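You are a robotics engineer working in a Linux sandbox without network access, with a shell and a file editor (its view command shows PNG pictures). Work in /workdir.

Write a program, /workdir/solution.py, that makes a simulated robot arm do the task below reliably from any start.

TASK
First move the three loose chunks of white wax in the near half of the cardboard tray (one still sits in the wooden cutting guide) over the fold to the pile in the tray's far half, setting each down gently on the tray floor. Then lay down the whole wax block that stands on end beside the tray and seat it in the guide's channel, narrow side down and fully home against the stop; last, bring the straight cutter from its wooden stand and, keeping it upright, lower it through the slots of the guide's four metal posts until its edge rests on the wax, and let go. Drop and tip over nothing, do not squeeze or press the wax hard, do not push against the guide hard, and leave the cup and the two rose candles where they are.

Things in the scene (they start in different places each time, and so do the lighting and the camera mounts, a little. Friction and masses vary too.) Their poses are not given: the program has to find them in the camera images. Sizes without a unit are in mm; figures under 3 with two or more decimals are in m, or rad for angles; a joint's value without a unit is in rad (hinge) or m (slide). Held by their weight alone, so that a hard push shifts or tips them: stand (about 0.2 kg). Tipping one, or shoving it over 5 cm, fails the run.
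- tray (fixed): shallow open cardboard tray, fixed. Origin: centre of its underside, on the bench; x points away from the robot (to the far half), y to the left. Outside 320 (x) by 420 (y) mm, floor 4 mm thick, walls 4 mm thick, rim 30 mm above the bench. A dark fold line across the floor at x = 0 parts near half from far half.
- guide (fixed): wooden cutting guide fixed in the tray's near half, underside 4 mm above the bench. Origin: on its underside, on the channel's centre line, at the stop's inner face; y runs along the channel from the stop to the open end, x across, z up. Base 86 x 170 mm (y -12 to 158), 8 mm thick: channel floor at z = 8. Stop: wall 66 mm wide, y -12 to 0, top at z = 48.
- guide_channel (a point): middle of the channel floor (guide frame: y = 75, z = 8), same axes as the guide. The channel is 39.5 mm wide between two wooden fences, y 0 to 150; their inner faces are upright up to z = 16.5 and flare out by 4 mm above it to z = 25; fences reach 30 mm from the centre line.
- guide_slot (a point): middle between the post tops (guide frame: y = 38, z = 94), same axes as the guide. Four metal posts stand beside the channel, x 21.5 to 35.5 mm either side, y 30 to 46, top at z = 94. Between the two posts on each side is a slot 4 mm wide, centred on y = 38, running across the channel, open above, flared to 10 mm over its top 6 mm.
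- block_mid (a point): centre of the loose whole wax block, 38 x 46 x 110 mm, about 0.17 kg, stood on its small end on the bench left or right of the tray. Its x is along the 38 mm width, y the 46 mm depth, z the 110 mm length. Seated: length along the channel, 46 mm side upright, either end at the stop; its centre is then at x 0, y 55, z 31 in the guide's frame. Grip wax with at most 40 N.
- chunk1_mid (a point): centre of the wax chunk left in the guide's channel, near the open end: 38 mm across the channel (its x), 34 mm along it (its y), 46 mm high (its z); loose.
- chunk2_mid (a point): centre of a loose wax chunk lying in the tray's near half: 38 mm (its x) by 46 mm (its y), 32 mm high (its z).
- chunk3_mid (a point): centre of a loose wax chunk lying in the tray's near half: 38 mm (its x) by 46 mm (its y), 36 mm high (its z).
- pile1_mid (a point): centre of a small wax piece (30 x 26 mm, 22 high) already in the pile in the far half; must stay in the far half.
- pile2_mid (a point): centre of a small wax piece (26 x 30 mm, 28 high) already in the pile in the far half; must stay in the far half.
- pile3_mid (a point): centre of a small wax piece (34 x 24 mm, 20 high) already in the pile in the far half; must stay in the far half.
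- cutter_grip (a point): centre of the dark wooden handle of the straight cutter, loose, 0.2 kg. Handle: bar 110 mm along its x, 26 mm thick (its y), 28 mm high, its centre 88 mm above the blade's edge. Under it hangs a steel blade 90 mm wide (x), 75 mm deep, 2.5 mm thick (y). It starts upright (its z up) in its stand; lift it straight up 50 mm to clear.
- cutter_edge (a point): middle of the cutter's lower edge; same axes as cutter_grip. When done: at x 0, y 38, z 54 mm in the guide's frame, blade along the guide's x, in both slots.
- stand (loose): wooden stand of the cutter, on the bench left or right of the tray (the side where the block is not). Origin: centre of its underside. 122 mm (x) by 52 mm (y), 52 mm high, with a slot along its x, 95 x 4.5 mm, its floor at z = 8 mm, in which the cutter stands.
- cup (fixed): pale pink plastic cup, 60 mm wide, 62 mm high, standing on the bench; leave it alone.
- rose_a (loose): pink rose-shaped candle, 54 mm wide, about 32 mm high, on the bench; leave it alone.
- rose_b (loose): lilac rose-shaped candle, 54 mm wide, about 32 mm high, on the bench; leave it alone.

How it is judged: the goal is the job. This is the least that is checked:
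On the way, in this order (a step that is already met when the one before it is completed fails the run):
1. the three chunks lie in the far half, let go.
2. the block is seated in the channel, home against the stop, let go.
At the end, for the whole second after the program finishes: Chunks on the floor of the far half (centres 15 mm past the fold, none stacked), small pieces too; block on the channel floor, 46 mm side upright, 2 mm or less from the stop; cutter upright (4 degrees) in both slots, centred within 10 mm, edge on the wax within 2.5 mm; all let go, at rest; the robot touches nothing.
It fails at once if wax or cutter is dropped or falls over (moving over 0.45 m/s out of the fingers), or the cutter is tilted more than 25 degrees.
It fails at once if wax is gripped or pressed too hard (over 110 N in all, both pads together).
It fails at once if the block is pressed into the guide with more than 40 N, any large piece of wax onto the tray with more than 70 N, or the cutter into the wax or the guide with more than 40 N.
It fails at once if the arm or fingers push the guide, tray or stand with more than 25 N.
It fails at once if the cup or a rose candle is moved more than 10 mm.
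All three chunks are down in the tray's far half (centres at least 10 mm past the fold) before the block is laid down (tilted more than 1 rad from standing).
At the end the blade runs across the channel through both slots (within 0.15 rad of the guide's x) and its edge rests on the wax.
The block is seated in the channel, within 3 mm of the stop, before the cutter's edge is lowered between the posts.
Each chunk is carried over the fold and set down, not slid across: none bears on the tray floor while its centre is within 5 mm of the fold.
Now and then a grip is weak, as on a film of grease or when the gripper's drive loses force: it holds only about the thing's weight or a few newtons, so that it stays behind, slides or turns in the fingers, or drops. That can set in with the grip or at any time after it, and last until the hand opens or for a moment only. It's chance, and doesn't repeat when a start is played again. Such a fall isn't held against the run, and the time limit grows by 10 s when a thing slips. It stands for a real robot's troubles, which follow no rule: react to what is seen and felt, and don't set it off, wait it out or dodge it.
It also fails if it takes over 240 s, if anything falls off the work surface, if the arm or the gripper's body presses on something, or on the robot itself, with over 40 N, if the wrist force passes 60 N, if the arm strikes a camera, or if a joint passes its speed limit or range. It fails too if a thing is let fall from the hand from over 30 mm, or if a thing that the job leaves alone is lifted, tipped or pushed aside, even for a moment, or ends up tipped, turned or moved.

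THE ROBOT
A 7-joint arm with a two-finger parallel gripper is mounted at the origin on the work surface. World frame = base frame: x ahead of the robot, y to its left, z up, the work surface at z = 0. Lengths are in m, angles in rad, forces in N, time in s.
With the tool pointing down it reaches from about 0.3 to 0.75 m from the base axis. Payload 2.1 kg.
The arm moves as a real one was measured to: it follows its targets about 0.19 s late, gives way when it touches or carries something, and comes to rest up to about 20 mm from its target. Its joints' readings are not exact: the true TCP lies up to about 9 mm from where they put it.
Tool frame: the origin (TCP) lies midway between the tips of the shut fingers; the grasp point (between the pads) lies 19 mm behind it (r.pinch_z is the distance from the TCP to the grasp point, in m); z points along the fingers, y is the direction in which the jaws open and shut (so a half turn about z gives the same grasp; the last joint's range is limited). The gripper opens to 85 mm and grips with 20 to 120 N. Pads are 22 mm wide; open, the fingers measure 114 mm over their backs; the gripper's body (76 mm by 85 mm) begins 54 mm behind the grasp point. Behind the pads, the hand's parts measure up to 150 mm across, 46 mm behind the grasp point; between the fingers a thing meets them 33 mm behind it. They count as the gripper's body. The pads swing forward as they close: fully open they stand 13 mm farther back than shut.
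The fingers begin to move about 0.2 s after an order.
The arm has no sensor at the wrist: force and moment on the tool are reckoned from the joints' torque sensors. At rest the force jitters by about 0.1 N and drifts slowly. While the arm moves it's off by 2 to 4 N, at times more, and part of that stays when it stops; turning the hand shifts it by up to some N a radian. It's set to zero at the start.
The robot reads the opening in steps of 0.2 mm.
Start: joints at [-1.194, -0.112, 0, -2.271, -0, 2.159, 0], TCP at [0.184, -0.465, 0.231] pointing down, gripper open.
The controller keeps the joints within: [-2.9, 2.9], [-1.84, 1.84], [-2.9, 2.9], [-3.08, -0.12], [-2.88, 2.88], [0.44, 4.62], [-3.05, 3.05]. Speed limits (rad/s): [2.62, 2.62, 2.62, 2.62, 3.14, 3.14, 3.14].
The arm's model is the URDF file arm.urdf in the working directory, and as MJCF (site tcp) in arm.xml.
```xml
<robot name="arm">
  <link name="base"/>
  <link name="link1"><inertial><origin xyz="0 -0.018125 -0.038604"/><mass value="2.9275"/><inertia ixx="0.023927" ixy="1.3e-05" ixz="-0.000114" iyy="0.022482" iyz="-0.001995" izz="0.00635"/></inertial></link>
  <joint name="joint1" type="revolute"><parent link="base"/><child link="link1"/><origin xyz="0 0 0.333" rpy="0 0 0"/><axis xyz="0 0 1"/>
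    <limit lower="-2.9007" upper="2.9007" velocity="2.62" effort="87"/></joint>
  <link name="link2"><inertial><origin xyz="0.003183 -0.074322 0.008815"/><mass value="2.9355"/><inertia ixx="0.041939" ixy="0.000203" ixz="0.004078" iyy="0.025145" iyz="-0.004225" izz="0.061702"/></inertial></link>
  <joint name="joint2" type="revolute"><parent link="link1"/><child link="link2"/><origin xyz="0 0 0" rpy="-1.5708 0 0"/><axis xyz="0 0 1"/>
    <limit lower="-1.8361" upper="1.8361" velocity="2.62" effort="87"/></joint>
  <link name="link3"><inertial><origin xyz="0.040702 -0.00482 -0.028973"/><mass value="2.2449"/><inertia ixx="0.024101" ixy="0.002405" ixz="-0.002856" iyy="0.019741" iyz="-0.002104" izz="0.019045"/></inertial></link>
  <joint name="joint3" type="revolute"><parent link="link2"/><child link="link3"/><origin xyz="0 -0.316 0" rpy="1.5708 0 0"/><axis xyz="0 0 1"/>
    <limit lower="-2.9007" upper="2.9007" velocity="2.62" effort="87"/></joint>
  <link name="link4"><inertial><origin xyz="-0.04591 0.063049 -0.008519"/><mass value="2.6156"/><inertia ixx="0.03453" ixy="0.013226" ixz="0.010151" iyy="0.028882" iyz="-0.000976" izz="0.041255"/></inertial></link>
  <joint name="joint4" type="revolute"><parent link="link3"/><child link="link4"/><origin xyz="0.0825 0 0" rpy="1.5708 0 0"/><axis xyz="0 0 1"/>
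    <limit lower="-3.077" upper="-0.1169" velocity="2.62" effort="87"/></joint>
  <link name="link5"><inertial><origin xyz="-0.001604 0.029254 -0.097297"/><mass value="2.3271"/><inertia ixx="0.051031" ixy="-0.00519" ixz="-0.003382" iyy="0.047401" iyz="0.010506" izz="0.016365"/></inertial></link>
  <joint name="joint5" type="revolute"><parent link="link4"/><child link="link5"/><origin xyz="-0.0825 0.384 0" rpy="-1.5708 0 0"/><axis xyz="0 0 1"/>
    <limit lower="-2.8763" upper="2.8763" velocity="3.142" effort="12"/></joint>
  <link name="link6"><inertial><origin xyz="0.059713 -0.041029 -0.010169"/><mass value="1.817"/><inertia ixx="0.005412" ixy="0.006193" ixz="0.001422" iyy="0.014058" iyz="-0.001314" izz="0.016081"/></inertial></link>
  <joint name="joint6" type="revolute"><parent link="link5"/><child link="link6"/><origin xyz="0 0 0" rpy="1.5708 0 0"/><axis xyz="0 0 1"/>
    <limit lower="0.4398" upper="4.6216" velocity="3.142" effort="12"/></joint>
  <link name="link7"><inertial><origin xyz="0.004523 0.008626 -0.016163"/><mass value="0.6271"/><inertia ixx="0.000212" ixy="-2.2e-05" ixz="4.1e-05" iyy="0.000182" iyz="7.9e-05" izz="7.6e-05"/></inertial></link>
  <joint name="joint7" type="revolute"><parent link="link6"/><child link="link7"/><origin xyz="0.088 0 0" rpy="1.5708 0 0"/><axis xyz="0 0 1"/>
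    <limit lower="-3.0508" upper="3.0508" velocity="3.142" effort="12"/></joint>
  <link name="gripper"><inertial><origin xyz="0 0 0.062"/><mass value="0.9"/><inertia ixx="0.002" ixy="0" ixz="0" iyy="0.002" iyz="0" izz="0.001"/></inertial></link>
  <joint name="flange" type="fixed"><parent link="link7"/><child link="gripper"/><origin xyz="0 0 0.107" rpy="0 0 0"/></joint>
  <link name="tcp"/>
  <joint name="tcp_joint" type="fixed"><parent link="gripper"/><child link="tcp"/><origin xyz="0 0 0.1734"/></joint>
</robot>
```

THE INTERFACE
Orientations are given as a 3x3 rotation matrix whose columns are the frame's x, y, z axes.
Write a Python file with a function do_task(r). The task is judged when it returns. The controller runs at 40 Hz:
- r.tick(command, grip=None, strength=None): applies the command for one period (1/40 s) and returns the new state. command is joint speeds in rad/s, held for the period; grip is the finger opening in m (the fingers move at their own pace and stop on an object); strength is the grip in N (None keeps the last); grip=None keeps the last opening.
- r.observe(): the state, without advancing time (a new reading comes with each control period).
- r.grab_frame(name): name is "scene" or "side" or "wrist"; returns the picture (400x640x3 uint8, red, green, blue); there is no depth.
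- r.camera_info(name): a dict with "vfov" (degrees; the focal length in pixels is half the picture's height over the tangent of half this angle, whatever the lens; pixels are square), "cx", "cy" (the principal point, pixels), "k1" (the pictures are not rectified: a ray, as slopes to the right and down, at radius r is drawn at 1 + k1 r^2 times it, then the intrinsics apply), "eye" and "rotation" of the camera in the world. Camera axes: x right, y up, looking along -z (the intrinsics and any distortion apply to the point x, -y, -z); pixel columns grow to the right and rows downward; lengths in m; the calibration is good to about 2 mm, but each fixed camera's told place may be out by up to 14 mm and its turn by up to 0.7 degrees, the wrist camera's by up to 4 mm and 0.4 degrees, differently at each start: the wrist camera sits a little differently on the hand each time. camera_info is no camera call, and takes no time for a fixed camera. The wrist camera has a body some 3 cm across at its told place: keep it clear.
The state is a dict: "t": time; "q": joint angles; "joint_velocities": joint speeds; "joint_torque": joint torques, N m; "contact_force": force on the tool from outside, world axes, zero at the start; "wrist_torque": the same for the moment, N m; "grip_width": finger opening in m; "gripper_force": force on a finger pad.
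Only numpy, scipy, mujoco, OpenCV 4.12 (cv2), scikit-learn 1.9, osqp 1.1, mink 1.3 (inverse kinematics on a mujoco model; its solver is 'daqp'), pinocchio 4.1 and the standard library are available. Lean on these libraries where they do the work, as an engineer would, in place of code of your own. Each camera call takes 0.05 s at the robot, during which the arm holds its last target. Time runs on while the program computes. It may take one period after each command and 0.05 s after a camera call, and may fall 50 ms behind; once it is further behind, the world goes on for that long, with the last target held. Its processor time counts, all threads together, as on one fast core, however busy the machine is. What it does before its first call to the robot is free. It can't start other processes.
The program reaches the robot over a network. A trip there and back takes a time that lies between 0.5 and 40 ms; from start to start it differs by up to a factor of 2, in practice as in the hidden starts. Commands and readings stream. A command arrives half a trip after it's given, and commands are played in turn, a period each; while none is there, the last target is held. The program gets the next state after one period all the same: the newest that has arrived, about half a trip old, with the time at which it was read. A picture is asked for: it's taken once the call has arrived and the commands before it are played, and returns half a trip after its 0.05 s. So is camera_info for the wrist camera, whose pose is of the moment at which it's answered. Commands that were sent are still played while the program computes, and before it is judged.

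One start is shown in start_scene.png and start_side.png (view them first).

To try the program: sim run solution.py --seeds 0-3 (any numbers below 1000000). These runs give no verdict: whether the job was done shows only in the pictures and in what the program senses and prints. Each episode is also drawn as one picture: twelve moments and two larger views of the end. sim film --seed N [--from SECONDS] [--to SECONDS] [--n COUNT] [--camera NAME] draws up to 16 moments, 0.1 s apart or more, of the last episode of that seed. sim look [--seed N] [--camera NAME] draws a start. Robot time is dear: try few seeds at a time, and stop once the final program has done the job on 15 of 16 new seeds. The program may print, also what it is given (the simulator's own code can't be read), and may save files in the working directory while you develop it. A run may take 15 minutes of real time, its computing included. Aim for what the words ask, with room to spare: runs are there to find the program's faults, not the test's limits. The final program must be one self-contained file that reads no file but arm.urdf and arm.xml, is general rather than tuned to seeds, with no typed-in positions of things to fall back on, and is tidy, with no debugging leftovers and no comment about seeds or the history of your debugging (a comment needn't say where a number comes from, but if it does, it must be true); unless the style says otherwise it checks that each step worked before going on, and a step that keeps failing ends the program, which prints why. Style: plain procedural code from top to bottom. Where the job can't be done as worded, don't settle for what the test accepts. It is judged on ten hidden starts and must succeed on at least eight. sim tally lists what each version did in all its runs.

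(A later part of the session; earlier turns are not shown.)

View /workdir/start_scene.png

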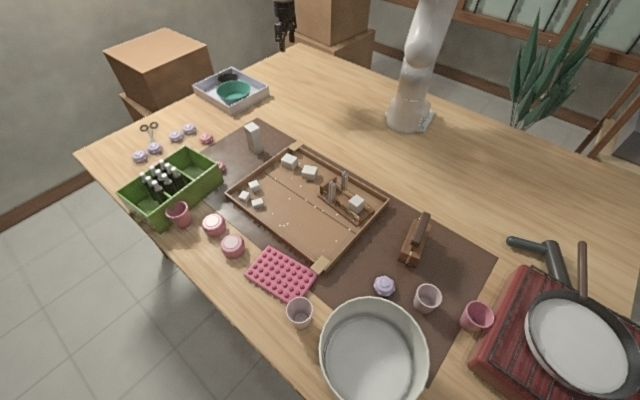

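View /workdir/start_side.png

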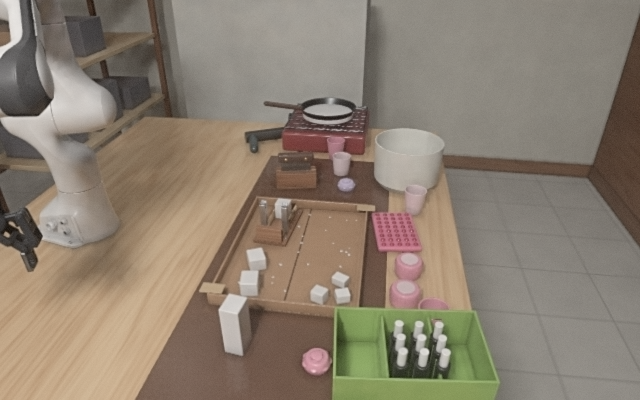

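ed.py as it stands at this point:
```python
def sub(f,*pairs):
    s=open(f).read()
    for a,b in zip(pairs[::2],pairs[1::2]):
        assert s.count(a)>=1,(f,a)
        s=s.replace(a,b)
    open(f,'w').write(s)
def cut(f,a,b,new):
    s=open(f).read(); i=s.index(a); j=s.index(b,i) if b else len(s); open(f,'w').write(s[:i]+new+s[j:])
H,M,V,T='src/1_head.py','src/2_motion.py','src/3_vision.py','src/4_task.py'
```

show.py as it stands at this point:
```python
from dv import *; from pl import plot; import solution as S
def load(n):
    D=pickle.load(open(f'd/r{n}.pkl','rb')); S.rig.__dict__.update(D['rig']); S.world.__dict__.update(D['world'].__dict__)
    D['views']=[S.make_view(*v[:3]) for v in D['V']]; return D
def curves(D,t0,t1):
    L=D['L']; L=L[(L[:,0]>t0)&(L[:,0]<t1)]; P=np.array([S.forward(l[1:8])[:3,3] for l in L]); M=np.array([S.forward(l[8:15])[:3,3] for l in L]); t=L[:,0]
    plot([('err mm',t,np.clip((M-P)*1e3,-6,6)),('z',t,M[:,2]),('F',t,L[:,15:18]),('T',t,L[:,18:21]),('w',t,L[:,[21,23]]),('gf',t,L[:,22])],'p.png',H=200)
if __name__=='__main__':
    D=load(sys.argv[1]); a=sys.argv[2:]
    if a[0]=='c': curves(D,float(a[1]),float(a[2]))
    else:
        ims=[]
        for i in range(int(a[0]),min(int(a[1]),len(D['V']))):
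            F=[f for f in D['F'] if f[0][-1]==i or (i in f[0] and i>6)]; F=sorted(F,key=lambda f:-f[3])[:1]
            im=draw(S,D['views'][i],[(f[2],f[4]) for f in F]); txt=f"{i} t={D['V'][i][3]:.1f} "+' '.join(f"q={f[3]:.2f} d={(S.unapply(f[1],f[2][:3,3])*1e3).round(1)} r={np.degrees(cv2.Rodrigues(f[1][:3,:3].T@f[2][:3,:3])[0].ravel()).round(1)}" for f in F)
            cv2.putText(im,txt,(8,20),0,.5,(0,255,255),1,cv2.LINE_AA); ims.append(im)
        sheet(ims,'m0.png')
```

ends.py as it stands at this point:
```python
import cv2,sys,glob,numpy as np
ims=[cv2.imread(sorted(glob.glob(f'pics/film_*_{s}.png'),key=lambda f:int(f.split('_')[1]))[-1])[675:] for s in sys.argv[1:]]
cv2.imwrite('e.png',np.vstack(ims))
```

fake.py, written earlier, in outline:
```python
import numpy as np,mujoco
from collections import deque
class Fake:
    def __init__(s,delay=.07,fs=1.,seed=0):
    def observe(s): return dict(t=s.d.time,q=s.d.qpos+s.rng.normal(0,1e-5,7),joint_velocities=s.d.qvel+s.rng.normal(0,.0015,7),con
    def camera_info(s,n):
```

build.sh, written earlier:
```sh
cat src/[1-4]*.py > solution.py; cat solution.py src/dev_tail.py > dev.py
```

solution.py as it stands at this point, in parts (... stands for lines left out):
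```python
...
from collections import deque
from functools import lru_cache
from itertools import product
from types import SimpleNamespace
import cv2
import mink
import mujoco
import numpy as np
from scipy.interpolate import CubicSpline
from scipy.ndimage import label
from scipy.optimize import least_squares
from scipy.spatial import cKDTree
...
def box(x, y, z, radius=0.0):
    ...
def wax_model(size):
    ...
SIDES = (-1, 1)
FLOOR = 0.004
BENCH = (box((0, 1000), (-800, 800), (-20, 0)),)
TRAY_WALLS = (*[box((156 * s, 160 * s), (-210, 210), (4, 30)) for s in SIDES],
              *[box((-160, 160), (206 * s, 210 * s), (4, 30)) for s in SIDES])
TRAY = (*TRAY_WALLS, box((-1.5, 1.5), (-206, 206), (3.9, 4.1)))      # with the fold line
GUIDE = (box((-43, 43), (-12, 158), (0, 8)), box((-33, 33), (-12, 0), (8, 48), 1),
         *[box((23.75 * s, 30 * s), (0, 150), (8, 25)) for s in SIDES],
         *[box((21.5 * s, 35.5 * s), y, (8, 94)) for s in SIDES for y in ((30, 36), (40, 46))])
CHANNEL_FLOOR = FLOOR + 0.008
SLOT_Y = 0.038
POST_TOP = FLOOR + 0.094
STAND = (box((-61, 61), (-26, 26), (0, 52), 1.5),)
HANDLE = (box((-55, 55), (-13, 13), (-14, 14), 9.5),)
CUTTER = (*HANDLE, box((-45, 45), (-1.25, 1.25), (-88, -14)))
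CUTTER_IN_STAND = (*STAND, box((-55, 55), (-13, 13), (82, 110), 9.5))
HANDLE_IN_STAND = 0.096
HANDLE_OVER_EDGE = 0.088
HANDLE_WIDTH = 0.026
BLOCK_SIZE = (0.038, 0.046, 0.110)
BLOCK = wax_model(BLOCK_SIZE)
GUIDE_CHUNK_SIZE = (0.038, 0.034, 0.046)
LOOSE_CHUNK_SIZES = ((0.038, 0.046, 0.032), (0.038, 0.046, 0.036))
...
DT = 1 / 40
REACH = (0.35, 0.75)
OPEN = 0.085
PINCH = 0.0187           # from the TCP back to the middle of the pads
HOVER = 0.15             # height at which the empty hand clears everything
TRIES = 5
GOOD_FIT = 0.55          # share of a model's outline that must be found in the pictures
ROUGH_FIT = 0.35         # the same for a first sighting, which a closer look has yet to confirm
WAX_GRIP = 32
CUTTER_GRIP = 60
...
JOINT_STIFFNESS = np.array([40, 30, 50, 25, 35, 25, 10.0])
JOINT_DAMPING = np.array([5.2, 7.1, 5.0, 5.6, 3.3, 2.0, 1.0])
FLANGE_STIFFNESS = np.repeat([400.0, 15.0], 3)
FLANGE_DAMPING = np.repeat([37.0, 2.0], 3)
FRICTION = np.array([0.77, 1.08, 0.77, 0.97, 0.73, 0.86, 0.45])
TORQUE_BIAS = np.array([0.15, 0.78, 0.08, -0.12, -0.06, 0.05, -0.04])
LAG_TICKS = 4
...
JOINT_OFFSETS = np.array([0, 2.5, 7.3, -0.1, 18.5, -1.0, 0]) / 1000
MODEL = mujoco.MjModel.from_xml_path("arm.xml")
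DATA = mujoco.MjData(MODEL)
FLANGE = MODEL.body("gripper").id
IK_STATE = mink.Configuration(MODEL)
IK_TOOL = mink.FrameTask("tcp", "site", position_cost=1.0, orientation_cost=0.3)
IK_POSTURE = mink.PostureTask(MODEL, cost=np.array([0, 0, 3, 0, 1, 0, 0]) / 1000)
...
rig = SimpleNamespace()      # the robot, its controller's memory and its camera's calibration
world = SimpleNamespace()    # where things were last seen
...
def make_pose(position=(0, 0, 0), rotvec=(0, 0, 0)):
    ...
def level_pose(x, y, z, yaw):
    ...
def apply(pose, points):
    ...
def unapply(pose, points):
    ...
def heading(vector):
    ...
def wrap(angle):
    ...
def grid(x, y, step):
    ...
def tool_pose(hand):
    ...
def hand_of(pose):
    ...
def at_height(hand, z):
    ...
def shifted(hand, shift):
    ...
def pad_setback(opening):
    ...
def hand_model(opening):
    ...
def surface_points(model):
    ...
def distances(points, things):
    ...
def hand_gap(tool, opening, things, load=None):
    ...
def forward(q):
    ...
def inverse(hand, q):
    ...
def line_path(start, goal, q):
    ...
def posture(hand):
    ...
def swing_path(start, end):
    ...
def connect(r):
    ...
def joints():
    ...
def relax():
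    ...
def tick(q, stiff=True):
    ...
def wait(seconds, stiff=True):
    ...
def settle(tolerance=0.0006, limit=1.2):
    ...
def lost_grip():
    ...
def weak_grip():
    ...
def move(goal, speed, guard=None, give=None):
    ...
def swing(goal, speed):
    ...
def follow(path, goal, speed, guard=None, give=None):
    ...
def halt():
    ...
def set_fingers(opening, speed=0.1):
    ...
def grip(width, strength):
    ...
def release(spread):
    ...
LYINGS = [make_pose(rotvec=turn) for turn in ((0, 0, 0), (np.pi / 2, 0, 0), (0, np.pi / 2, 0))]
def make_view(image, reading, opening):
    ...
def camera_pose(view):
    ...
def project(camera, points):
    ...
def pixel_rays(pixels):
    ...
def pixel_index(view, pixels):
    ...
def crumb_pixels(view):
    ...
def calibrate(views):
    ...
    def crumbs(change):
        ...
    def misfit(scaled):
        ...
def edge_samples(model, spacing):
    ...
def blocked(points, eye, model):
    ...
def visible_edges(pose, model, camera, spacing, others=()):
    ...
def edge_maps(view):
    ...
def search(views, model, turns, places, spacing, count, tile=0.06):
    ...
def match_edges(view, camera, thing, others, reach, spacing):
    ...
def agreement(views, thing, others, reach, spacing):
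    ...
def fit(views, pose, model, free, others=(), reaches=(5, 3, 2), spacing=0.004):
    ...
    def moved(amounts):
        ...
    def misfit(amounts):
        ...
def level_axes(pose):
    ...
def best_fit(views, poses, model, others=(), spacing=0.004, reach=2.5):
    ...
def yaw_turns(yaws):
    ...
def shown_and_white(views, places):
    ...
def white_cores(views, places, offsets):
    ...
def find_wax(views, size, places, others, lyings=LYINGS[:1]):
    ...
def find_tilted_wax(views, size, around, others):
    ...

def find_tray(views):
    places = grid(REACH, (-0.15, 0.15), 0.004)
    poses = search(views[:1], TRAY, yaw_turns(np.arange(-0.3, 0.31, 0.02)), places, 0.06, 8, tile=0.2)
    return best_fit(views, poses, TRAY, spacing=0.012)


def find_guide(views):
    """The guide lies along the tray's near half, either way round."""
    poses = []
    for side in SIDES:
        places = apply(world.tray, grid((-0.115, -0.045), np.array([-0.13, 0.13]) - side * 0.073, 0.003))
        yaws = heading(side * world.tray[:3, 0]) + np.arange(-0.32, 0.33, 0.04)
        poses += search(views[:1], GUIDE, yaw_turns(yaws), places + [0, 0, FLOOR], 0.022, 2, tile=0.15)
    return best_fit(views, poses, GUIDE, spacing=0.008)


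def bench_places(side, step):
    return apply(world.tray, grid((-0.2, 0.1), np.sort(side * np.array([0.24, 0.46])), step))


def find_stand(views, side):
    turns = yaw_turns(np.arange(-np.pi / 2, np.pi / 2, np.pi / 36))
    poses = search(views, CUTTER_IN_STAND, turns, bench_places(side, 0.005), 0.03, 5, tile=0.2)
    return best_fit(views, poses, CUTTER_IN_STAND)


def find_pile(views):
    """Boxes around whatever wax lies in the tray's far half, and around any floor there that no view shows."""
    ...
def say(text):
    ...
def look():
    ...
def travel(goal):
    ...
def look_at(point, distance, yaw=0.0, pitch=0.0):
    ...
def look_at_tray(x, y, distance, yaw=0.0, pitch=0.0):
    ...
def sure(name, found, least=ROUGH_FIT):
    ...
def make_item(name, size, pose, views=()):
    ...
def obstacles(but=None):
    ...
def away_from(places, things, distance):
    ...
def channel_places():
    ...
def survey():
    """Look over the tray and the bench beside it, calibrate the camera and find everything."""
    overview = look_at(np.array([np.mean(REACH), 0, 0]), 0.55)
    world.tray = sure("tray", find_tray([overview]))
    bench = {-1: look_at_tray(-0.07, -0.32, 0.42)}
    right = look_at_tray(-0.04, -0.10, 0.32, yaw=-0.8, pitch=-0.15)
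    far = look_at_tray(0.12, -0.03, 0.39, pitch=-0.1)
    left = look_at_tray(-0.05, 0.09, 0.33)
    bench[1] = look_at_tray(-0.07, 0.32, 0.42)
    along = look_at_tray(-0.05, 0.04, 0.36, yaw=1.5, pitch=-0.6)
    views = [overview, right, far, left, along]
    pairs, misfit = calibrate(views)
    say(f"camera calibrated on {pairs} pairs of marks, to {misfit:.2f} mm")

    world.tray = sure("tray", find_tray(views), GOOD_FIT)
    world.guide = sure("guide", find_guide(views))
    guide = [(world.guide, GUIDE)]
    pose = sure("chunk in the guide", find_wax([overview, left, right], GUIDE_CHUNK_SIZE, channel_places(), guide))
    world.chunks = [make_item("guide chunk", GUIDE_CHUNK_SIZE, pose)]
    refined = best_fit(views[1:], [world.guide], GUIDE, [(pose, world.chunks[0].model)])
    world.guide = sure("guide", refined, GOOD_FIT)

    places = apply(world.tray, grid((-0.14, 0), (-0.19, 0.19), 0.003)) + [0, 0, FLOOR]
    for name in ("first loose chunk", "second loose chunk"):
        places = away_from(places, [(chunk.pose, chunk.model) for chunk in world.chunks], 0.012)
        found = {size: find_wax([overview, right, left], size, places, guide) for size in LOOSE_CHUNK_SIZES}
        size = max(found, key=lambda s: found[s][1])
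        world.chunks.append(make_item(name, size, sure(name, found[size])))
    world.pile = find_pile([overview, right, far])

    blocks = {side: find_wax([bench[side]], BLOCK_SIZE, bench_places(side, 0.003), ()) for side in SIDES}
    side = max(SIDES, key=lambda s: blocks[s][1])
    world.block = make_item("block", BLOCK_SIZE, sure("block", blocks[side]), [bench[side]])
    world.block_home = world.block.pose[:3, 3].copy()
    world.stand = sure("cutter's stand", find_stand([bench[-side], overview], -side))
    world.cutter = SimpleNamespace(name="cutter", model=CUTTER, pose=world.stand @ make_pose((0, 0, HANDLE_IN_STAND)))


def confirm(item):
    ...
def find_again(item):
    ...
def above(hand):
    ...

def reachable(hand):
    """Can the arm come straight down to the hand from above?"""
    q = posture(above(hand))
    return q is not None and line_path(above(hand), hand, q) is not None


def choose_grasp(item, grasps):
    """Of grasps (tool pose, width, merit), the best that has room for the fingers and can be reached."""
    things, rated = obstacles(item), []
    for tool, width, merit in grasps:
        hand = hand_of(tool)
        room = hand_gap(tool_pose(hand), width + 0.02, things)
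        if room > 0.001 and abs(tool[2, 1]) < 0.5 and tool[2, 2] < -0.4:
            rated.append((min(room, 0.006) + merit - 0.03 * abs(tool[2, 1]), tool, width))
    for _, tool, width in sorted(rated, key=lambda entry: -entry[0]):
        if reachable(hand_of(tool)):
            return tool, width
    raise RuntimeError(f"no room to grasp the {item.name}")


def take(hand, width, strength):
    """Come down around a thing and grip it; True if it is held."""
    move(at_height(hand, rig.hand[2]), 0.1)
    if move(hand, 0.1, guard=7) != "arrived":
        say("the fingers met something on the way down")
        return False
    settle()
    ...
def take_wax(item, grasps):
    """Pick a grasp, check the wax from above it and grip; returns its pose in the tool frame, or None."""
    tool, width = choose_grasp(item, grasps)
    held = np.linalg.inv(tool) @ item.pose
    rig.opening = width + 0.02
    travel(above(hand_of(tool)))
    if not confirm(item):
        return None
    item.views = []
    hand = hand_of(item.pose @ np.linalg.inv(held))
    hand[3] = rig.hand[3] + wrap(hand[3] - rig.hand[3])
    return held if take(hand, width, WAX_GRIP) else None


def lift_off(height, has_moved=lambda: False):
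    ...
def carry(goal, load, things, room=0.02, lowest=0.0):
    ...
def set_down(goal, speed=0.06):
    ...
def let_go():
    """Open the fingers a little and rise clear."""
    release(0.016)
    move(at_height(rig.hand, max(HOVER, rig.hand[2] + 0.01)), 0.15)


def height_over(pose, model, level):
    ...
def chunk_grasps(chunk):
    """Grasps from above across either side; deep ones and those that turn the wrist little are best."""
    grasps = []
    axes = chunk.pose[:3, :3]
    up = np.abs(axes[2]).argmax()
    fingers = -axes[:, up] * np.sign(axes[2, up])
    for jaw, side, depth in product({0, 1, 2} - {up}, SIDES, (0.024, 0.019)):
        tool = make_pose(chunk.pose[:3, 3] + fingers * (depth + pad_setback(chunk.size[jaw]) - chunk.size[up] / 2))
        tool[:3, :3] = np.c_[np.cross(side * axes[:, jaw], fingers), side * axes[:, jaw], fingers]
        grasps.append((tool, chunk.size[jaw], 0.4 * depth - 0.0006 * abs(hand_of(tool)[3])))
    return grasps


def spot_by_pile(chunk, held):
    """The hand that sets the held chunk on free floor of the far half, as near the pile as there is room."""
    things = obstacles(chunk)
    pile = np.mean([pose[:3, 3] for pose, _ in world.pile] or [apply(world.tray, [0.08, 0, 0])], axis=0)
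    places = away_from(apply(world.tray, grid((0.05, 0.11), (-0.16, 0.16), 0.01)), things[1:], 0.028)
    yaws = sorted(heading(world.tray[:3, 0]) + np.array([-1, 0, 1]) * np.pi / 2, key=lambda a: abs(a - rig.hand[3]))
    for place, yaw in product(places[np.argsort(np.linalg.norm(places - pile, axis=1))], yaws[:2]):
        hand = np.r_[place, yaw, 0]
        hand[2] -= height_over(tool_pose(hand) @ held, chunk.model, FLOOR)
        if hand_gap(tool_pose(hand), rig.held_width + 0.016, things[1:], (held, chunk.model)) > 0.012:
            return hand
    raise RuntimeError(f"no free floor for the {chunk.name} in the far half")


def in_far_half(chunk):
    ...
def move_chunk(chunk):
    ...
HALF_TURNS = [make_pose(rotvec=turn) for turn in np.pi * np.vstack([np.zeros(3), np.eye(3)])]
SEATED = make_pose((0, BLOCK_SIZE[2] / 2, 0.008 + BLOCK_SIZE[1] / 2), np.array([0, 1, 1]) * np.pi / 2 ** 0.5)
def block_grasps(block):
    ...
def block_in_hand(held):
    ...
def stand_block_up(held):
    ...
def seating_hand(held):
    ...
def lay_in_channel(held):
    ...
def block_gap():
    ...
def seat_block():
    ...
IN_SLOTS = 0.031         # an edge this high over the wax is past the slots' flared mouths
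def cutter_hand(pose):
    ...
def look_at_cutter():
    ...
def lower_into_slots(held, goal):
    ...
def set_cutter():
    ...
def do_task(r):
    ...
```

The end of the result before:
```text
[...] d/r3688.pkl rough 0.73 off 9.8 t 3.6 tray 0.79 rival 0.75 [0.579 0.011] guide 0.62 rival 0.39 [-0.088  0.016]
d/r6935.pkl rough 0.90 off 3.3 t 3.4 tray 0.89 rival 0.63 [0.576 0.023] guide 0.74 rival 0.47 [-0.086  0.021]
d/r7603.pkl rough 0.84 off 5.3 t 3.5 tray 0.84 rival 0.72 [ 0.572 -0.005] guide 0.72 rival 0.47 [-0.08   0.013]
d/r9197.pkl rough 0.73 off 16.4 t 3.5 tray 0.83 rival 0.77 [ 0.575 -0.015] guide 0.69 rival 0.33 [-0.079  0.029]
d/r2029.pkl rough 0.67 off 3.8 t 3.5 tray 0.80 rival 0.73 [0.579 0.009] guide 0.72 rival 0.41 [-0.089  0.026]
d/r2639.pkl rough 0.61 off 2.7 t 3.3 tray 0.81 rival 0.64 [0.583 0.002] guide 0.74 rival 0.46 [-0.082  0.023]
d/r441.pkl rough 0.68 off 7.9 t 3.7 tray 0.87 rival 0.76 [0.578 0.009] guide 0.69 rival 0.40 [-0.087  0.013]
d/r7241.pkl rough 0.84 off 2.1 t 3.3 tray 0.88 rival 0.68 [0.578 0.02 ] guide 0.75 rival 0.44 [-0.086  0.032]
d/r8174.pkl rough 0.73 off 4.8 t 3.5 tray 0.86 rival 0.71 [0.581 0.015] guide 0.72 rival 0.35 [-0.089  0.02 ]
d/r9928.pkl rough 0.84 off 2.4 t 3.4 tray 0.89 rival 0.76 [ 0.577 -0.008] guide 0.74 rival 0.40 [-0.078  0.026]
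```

```bash
cd /workdir; python - <<'E'
from ed import *
sub(V,"grid(REACH, (-0.15, 0.15), 0.004)","grid(REACH, (-0.15, 0.15), 0.005)")
cut(V,"def find_guide","def bench_places",'''def find_guide(views):
    """The guide lies along the tray's near half, either way round."""
    poses = []
    for side in SIDES:
        places = apply(world.tray, grid((-0.12, -0.04), np.array([-0.135, 0.135]) - side * 0.073, 0.0025))
        yaws = heading(side * world.tray[:3, 0]) + np.arange(-0.33, 0.34, 0.03)
        poses += search(views[:1], GUIDE, yaw_turns(yaws), places + [0, 0, FLOOR], 0.022, 4, tile=0.15)
    return best_fit(views, poses, GUIDE, spacing=0.008)


def polish_guide(views, others):
    """Its many parallel edges can hold a fit a little off, so start again from all around it."""
    nudges = [(0, 0), (0.002, 0), (-0.002, 0), (0, 0.003), (0, -0.003)]
    return best_fit(views, [world.guide @ level_pose(x, y, 0, 0) for x, y in nudges], GUIDE, others, spacing=0.005)


''')
cut(T,"    refined = best_fit(views[1:]","\n    places = apply(world.tray, grid((-0.14",'''    world.guide = sure("guide", polish_guide(views[1:], [(pose, world.chunks[0].model)]), GOOD_FIT)
''')
E
sh build.sh; cat > t11.py <<'E'
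from show import *
import glob
for fn in sorted(glob.glob('d/r*.pkl'))[int(sys.argv[1])::4]:
    D=load(fn[3:-4]); Vs=D['views']; g0=getattr(D['world'],'guide',None); it=iter(Vs); S.look_at=lambda *a,**k:next(it); S.say=lambda t:0; S.calibrate=lambda v:(0,0); o=[]
    S.sure=lambda n,f,*a:(o.append('%s %.2f'%(n[:5],f[1])),f[0])[1]
    t=time.process_time(); S.survey(); W=S.world
    print(fn,*o,'t %.0f'%(time.process_time()-t),None if g0 is None else (S.unapply(g0,S.apply(W.guide,[0,.04,0]))*1e3-[0,40,0])[:2].round(1),len(W.pile))
E
for i in 0 1 2 3; do OMP_NUM_THREADS=1 python t11.py $i > o$i.txt & done; wait; cat o[0-3].txt
```

```text
d/r0.pkl tray 0.87 tray 0.90 guide 0.72 chunk 0.88 guide 0.75 first 0.90 secon 0.83 block 0.99 cutte 0.81 t 9 [-0.  -0.1] 4
d/r204.pkl tray 0.90 tray 0.90 guide 0.73 chunk 0.90 guide 0.75 first 0.92 secon 0.83 block 1.00 cutte 0.97 t 13 [-0.  0.] 3
d/r2742.pkl tray 0.86 tray 0.87 guide 0.75 chunk 0.99 guide 0.75 first 0.92 secon 0.92 block 0.98 cutte 0.92 t 11 [0. 0.] 3
d/r5318.pkl tray 0.73 tray 0.83 guide 0.69 chunk 0.87 guide 0.73 first 0.98 secon 0.89 block 0.98 cutte 0.89 t 11 [-0.1  0. ] 4
d/r75.pkl tray 0.89 tray 0.89 guide 0.72 chunk 0.83 guide 0.77 first 1.00 secon 0.82 block 0.94 cutte 0.90 t 12 [-0.  0.] 4
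d/r829.pkl tray 0.90 tray 0.88 guide 0.70 chunk 0.88 guide 0.76 first 0.93 secon 0.79 block 0.97 cutte 0.75 t 12 [ 0. -0.] 3
d/r1691.pkl tray 0.87 tray 0.90 guide 0.72 chunk 0.90 guide 0.76 first 0.90 secon 0.84 block 1.00 cutte 0.82 t 10 [-0.  -0.1] 4
d/r2253.pkl tray 0.90 tray 0.90 guide 0.74 chunk 0.95 guide 0.76 first 0.91 secon 0.88 block 1.00 cutte 0.87 t 11 [-0. -0.] 3
d/r36.pkl tray 0.74 tray 0.86 guide 0.72 chunk 0.85 guide 0.75 first 0.97 secon 0.85 block 0.98 cutte 0.76 t 10 [0. 0.] 4
d/r6128.pkl tray 0.89 tray 0.91 guide 0.75 chunk 0.87 guide 0.76 first 0.87 secon 0.83 block 0.95 cutte 0.91 t 11 [-0.  0.] 3
d/r7525.pkl tray 0.88 tray 0.89 guide 0.70 chunk 0.89 guide 0.72 first 0.82 secon 0.81 block 0.90 cutte 0.83 t 11 [ 0. -0.] 4
d/r8840.pkl tray 0.92 tray 0.92 guide 0.69 chunk 0.90 guide 0.74 first 0.88 secon 0.73 block 0.98 cutte 0.88 t 13 [0. 0.] 4
d/r1755.pkl tray 0.86 tray 0.89 guide 0.71 chunk 0.86 guide 0.76 first 0.99 secon 0.84 block 0.98 cutte 0.75 t 9 [ 0. -0.] 3
d/r2361.pkl tray 0.85 tray 0.89 guide 0.70 chunk 0.88 guide 0.74 first 0.90 secon 0.85 block 0.98 cutte 0.82 t 11 [-0. -0.] 4
d/r3688.pkl tray 0.70 tray 0.80 guide 0.62 chunk 0.91 guide 0.63 first 0.89 secon 0.81 block 0.97 cutte 0.80 t 12 None 2
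d/r6935.pkl tray 0.89 tray 0.89 guide 0.74 chunk 0.95 guide 0.75 first 0.92 secon 0.88 block 1.00 cutte 0.86 t 11 [-0. -0.] 3
d/r7603.pkl tray 0.83 tray 0.84 guide 0.71 chunk 0.88 guide 0.74 first 0.93 secon 0.85 block 1.00 cutte 0.82 t 12 [-0.  0.] 4
d/r9197.pkl tray 0.74 tray 0.84 guide 0.69 chunk 0.84 guide 0.74 first 0.86 secon 0.83 block 0.99 cutte 0.92 t 13 [0. 0.] 4
d/r2029.pkl tray 0.73 tray 0.80 guide 0.72 chunk 0.88 guide 0.77 first 0.86 secon 0.71 block 0.94 cutte 0.97 t 8 [ 0.1 -0.1] 4
d/r2639.pkl tray 0.67 tray 0.81 guide 0.74 chunk 0.89 guide 0.81 first 0.80 secon 0.79 block 1.00 cutte 0.87 t 11 [-0.  0.] 3
d/r441.pkl tray 0.78 tray 0.87 guide 0.70 chunk 0.90 guide 0.75 first 0.83 secon 0.73 block 0.94 cutte 0.82 t 11 [ 0. -0.] 4
d/r7241.pkl tray 0.85 tray 0.88 guide 0.75 chunk 0.92 guide 0.77 first 0.93 secon 0.85 block 1.00 cutte 0.81 t 11 [-0.1  0. ] 4
d/r8174.pkl tray 0.86 tray 0.86 guide 0.72 chunk 0.98 guide 0.77 first 0.98 secon 0.91 block 0.99 cutte 0.92 t 11 [0. 0.] 4
d/r9928.pkl tray 0.88 tray 0.89 guide 0.74 chunk 0.89 guide 0.76 first 0.85 secon 0.79 block 0.95 cutte 0.87 t 12 [ 0. -0.] 4
```

```bash
cd /workdir; awk 'length>120' solution.py; md5sum solution.py; sim run solution.py --seeds 400-403 | grep -v -e printed -e drawn; python ends.py 400 401 402 403
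```

View /workdir/e.png

```text
bdfc99744e1946ff7e9b12b606b78c33  solution.py
seed 400: ran (103.04 s, 6.03 s of it while the program computed)
  peaks (forces smoothed over 0.04 s; joint_speed as a share of its limit): {'wrist_N': 5.92, 'joint_speed': 0.51}
      15.1 s  camera calibrated on 94 pairs of marks, to 0.08 mm
      33.9 s  the guide chunk lies in the far half
      47.4 s  the first loose chunk lies in the far half
      61.3 s  the second loose chunk lies in the far half
      80.5 s  the block is seated, 0.7 mm from the stop
     101.4 s  the cutter rests on the wax, 2.0 mm off centre
     101.4 s  done
seed 401: ran (113.65 s, 6.33 s of it while the program computed)
  peaks (forces smoothed over 0.04 s; joint_speed as a share of its limit): {'wrist_N': 6.05, 'joint_speed': 0.51}
      14.8 s  camera calibrated on 88 pairs of marks, to 0.08 mm
      36.0 s  the guide chunk lies in the far half
      48.8 s  the first loose chunk lies in the far half
      63.4 s  the second loose chunk lies in the far half
      81.9 s  the block is seated, 0.3 mm from the stop
      89.7 s  poor grip: 26 mm, 6 N
     112.0 s  the cutter rests on the wax, 3.2 mm off centre
     112.0 s  done
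seed 402: ran (51.09 s, 6.47 s of it while the program computed)
  peaks (forces smoothed over 0.04 s; joint_speed as a share of its limit): {'wrist_N': 3.59, 'joint_speed': 0.5}
      15.1 s  camera calibrated on 98 pairs of marks, to 0.08 mm
      36.4 s  the guide chunk lies in the far half
      49.4 s  the first loose chunk lies in the far half
      49.4 s  giving up: no room to grasp the second loose chunk
seed 403: ran (107.93 s, 6.33 s of it while the program computed)
  peaks (forces smoothed over 0.04 s; joint_speed as a share of its limit): {'wrist_N': 6.16, 'joint_speed': 0.51}
      15.1 s  camera calibrated on 89 pairs of marks, to 0.06 mm
      36.6 s  the guide chunk lies in the far half
      51.9 s  the first loose chunk lies in the far half
      65.8 s  the second loose chunk lies in the far half
      84.5 s  the block is seated, 0.5 mm from the stop
     106.3 s  the cutter rests on the wax, 2.0 mm off centre
     106.3 s  done
4 run
```

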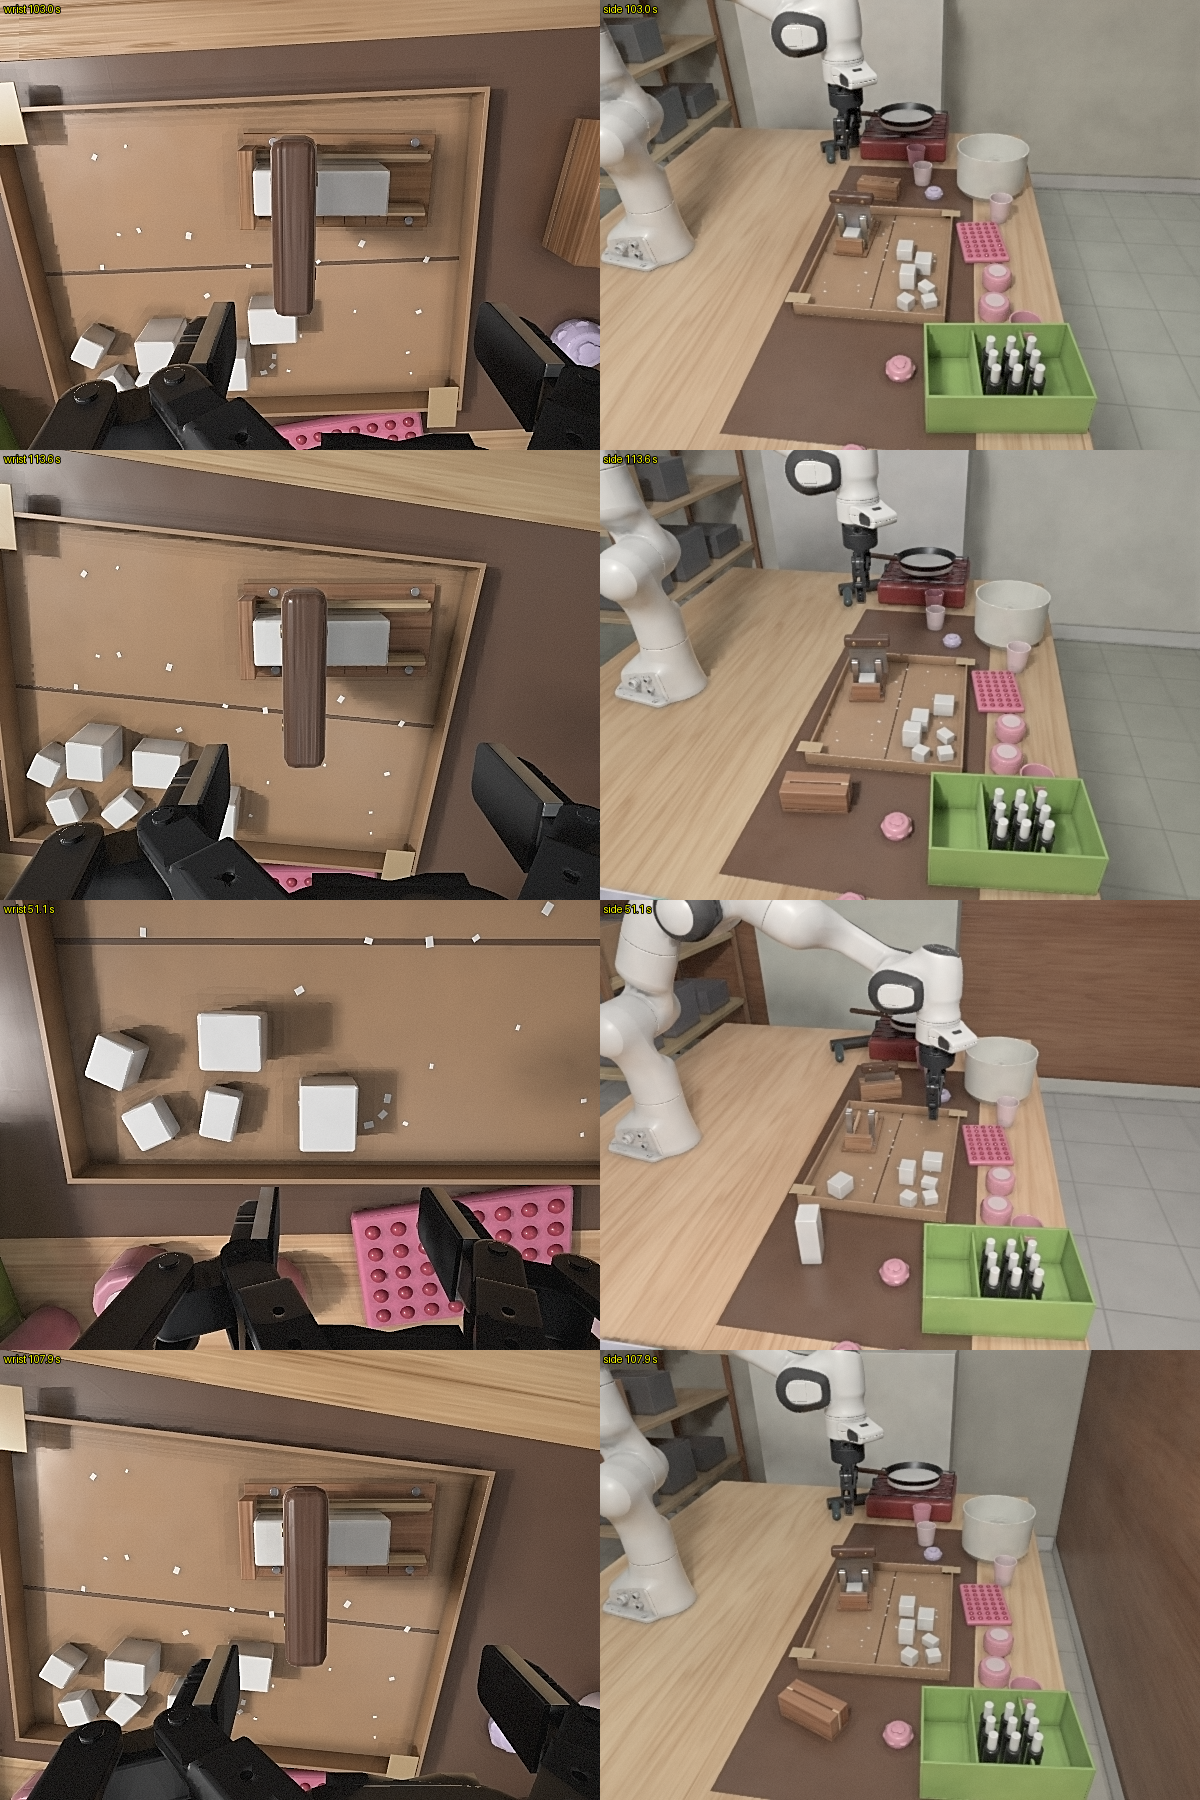

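```bash
cd /workdir; python - <<'E'
from ed import *
cut(T,"def choose_grasp","def take(",'''def choose_grasp(item, grasps):
    """Of grasps (tool pose, width, merit), the best that has room and can be reached, and the opening for it."""
    things, rated = obstacles(item), []
    for (tool, width, merit), play in product(grasps, (0.02, LEAST_PLAY)):
        if abs(tool[2, 1]) > 0.5 or tool[2, 2] > -0.4:
            continue
        room = hand_gap(tool_pose(hand_of(tool)), width + play, things)
        if room > 0:
            rated.append((min(room, 0.006) + 0.1 * play + merit - 0.03 * abs(tool[2, 1]), tool, width, width + play))
    for _, tool, width, opening in sorted(rated, key=lambda entry: -entry[0]):
        if reachable(hand_of(tool)):
            return tool, width, opening
    raise RuntimeError(f"no room to grasp the {item.name}")


''')
sub(T,"    tool, width = choose_grasp(item, grasps)\n","    tool, width, rig.opening = choose_grasp(item, grasps)\n","    rig.opening = width + 0.02\n    travel","    travel",
"release(0.016)","release(LEAST_PLAY)","rig.held_width + 0.016","rig.held_width + LEAST_PLAY",
"deep ones and those that turn the wrist little are best.","deep, central ones that turn the wrist little are best.",
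"for jaw, side, depth in product({0, 1, 2} - {up}, SIDES, (0.024, 0.019)):","for jaw, side, depth, aside in product({0, 1, 2} - {up}, SIDES, (0.024, 0.019), (0, 0.009, -0.009)):",
"        grasps.append((tool, chunk.size[jaw], 0.4 * depth - 0.0006 * abs(hand_of(tool)[3])))","        merit = 0.4 * depth - 0.2 * abs(aside) - 0.0006 * abs(hand_of(tool)[3])\n        grasps.append((tool @ make_pose((aside, 0, 0)), chunk.size[jaw], merit))",
"""    for place, yaw in product(places[np.argsort(np.linalg.norm(places - pile, axis=1))], yaws[:2]):
        hand = np.r_[place, yaw, 0]
""","""    for place, yaw in product(places[np.argsort(np.linalg.norm(places - pile, axis=1))], yaws[:2]):
        hand = shifted(np.r_[place, yaw, 0], place - (tool_pose([*place, yaw, 0]) @ held)[:3, 3])
""")
sub(T,"hand = shifted(np.r_[place, yaw, 0], place - (tool_pose([*place, yaw, 0]) @ held)[:3, 3])","hand = np.r_[place - (tool_pose([0, 0, 0, yaw, 0]) @ held)[:3, 3], yaw, 0]")
sub(H,"PINCH =","LEAST_PLAY = 0.012       # how much wider than a piece of wax the fingers open, at least\nPINCH =")
E
sh build.sh; cat dev.py - > sv_only.py <<'E'

def move_chunk(c): raise RuntimeError('survey only')
E
sim run sv_only.py --seeds 402 | grep log; cat > t12.py <<'E'
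from show import *
import glob,os
from fake import Fake
for fn in sorted(glob.glob('d/r*.pkl'),key=os.path.getmtime)[::-1][int(sys.argv[1]):11:4]:
    D=load(fn[3:-4]); W=S.world
    if not hasattr(W,'cutter'): continue
    o=[]
    for c in W.chunks:
        t0=time.process_time(); t,w,op=S.choose_grasp(c,S.chunk_grasps(c)); t0=time.process_time()-t0; held=np.linalg.inv(t)@c.pose
        o.append('| y %.3f room %.1f play %.0f aside %.0f yaw %.1f t %.1f'%(S.unapply(W.tray,c.pose[:3,3])[1],1e3*S.hand_gap(t,op,S.obstacles(c)),1e3*(op-w),held[0,3]*1e3,S.hand_of(t)[3],t0))
    print(fn,*o)
    if sys.argv[1]=='0' and not os.path.exists('_x'): open('_x','w'); sheet([draw(S,D['views'][i],[(W.tray,S.TRAY),*W.pile,*[(c.pose,c.model) for c in W.chunks]]) for i in (0,2,3)],'m0.png')
E
for i in 0 1 2 3; do OMP_NUM_THREADS=1 python t12.py $i > o$i.txt & done; wait; cat o[0-3].txt; rm _x
```

View /workdir/m0.png

```text
    log 8895
d/r8895.pkl | y 0.119 room 8.3 play 20 aside 0 yaw -1.5 t 0.1 | y -0.071 room 12.4 play 20 aside 0 yaw -0.7 t 0.1 | y -0.153 room 19.3 play 20 aside -0 yaw 1.1 t 0.1
d/r2029.pkl
d/r9197.pkl
d/r2742.pkl
d/r1755.pkl
d/r2639.pkl
d/r441.pkl
d/r7603.pkl
d/r3688.pkl
d/r75.pkl
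d/r5318.pkl
```

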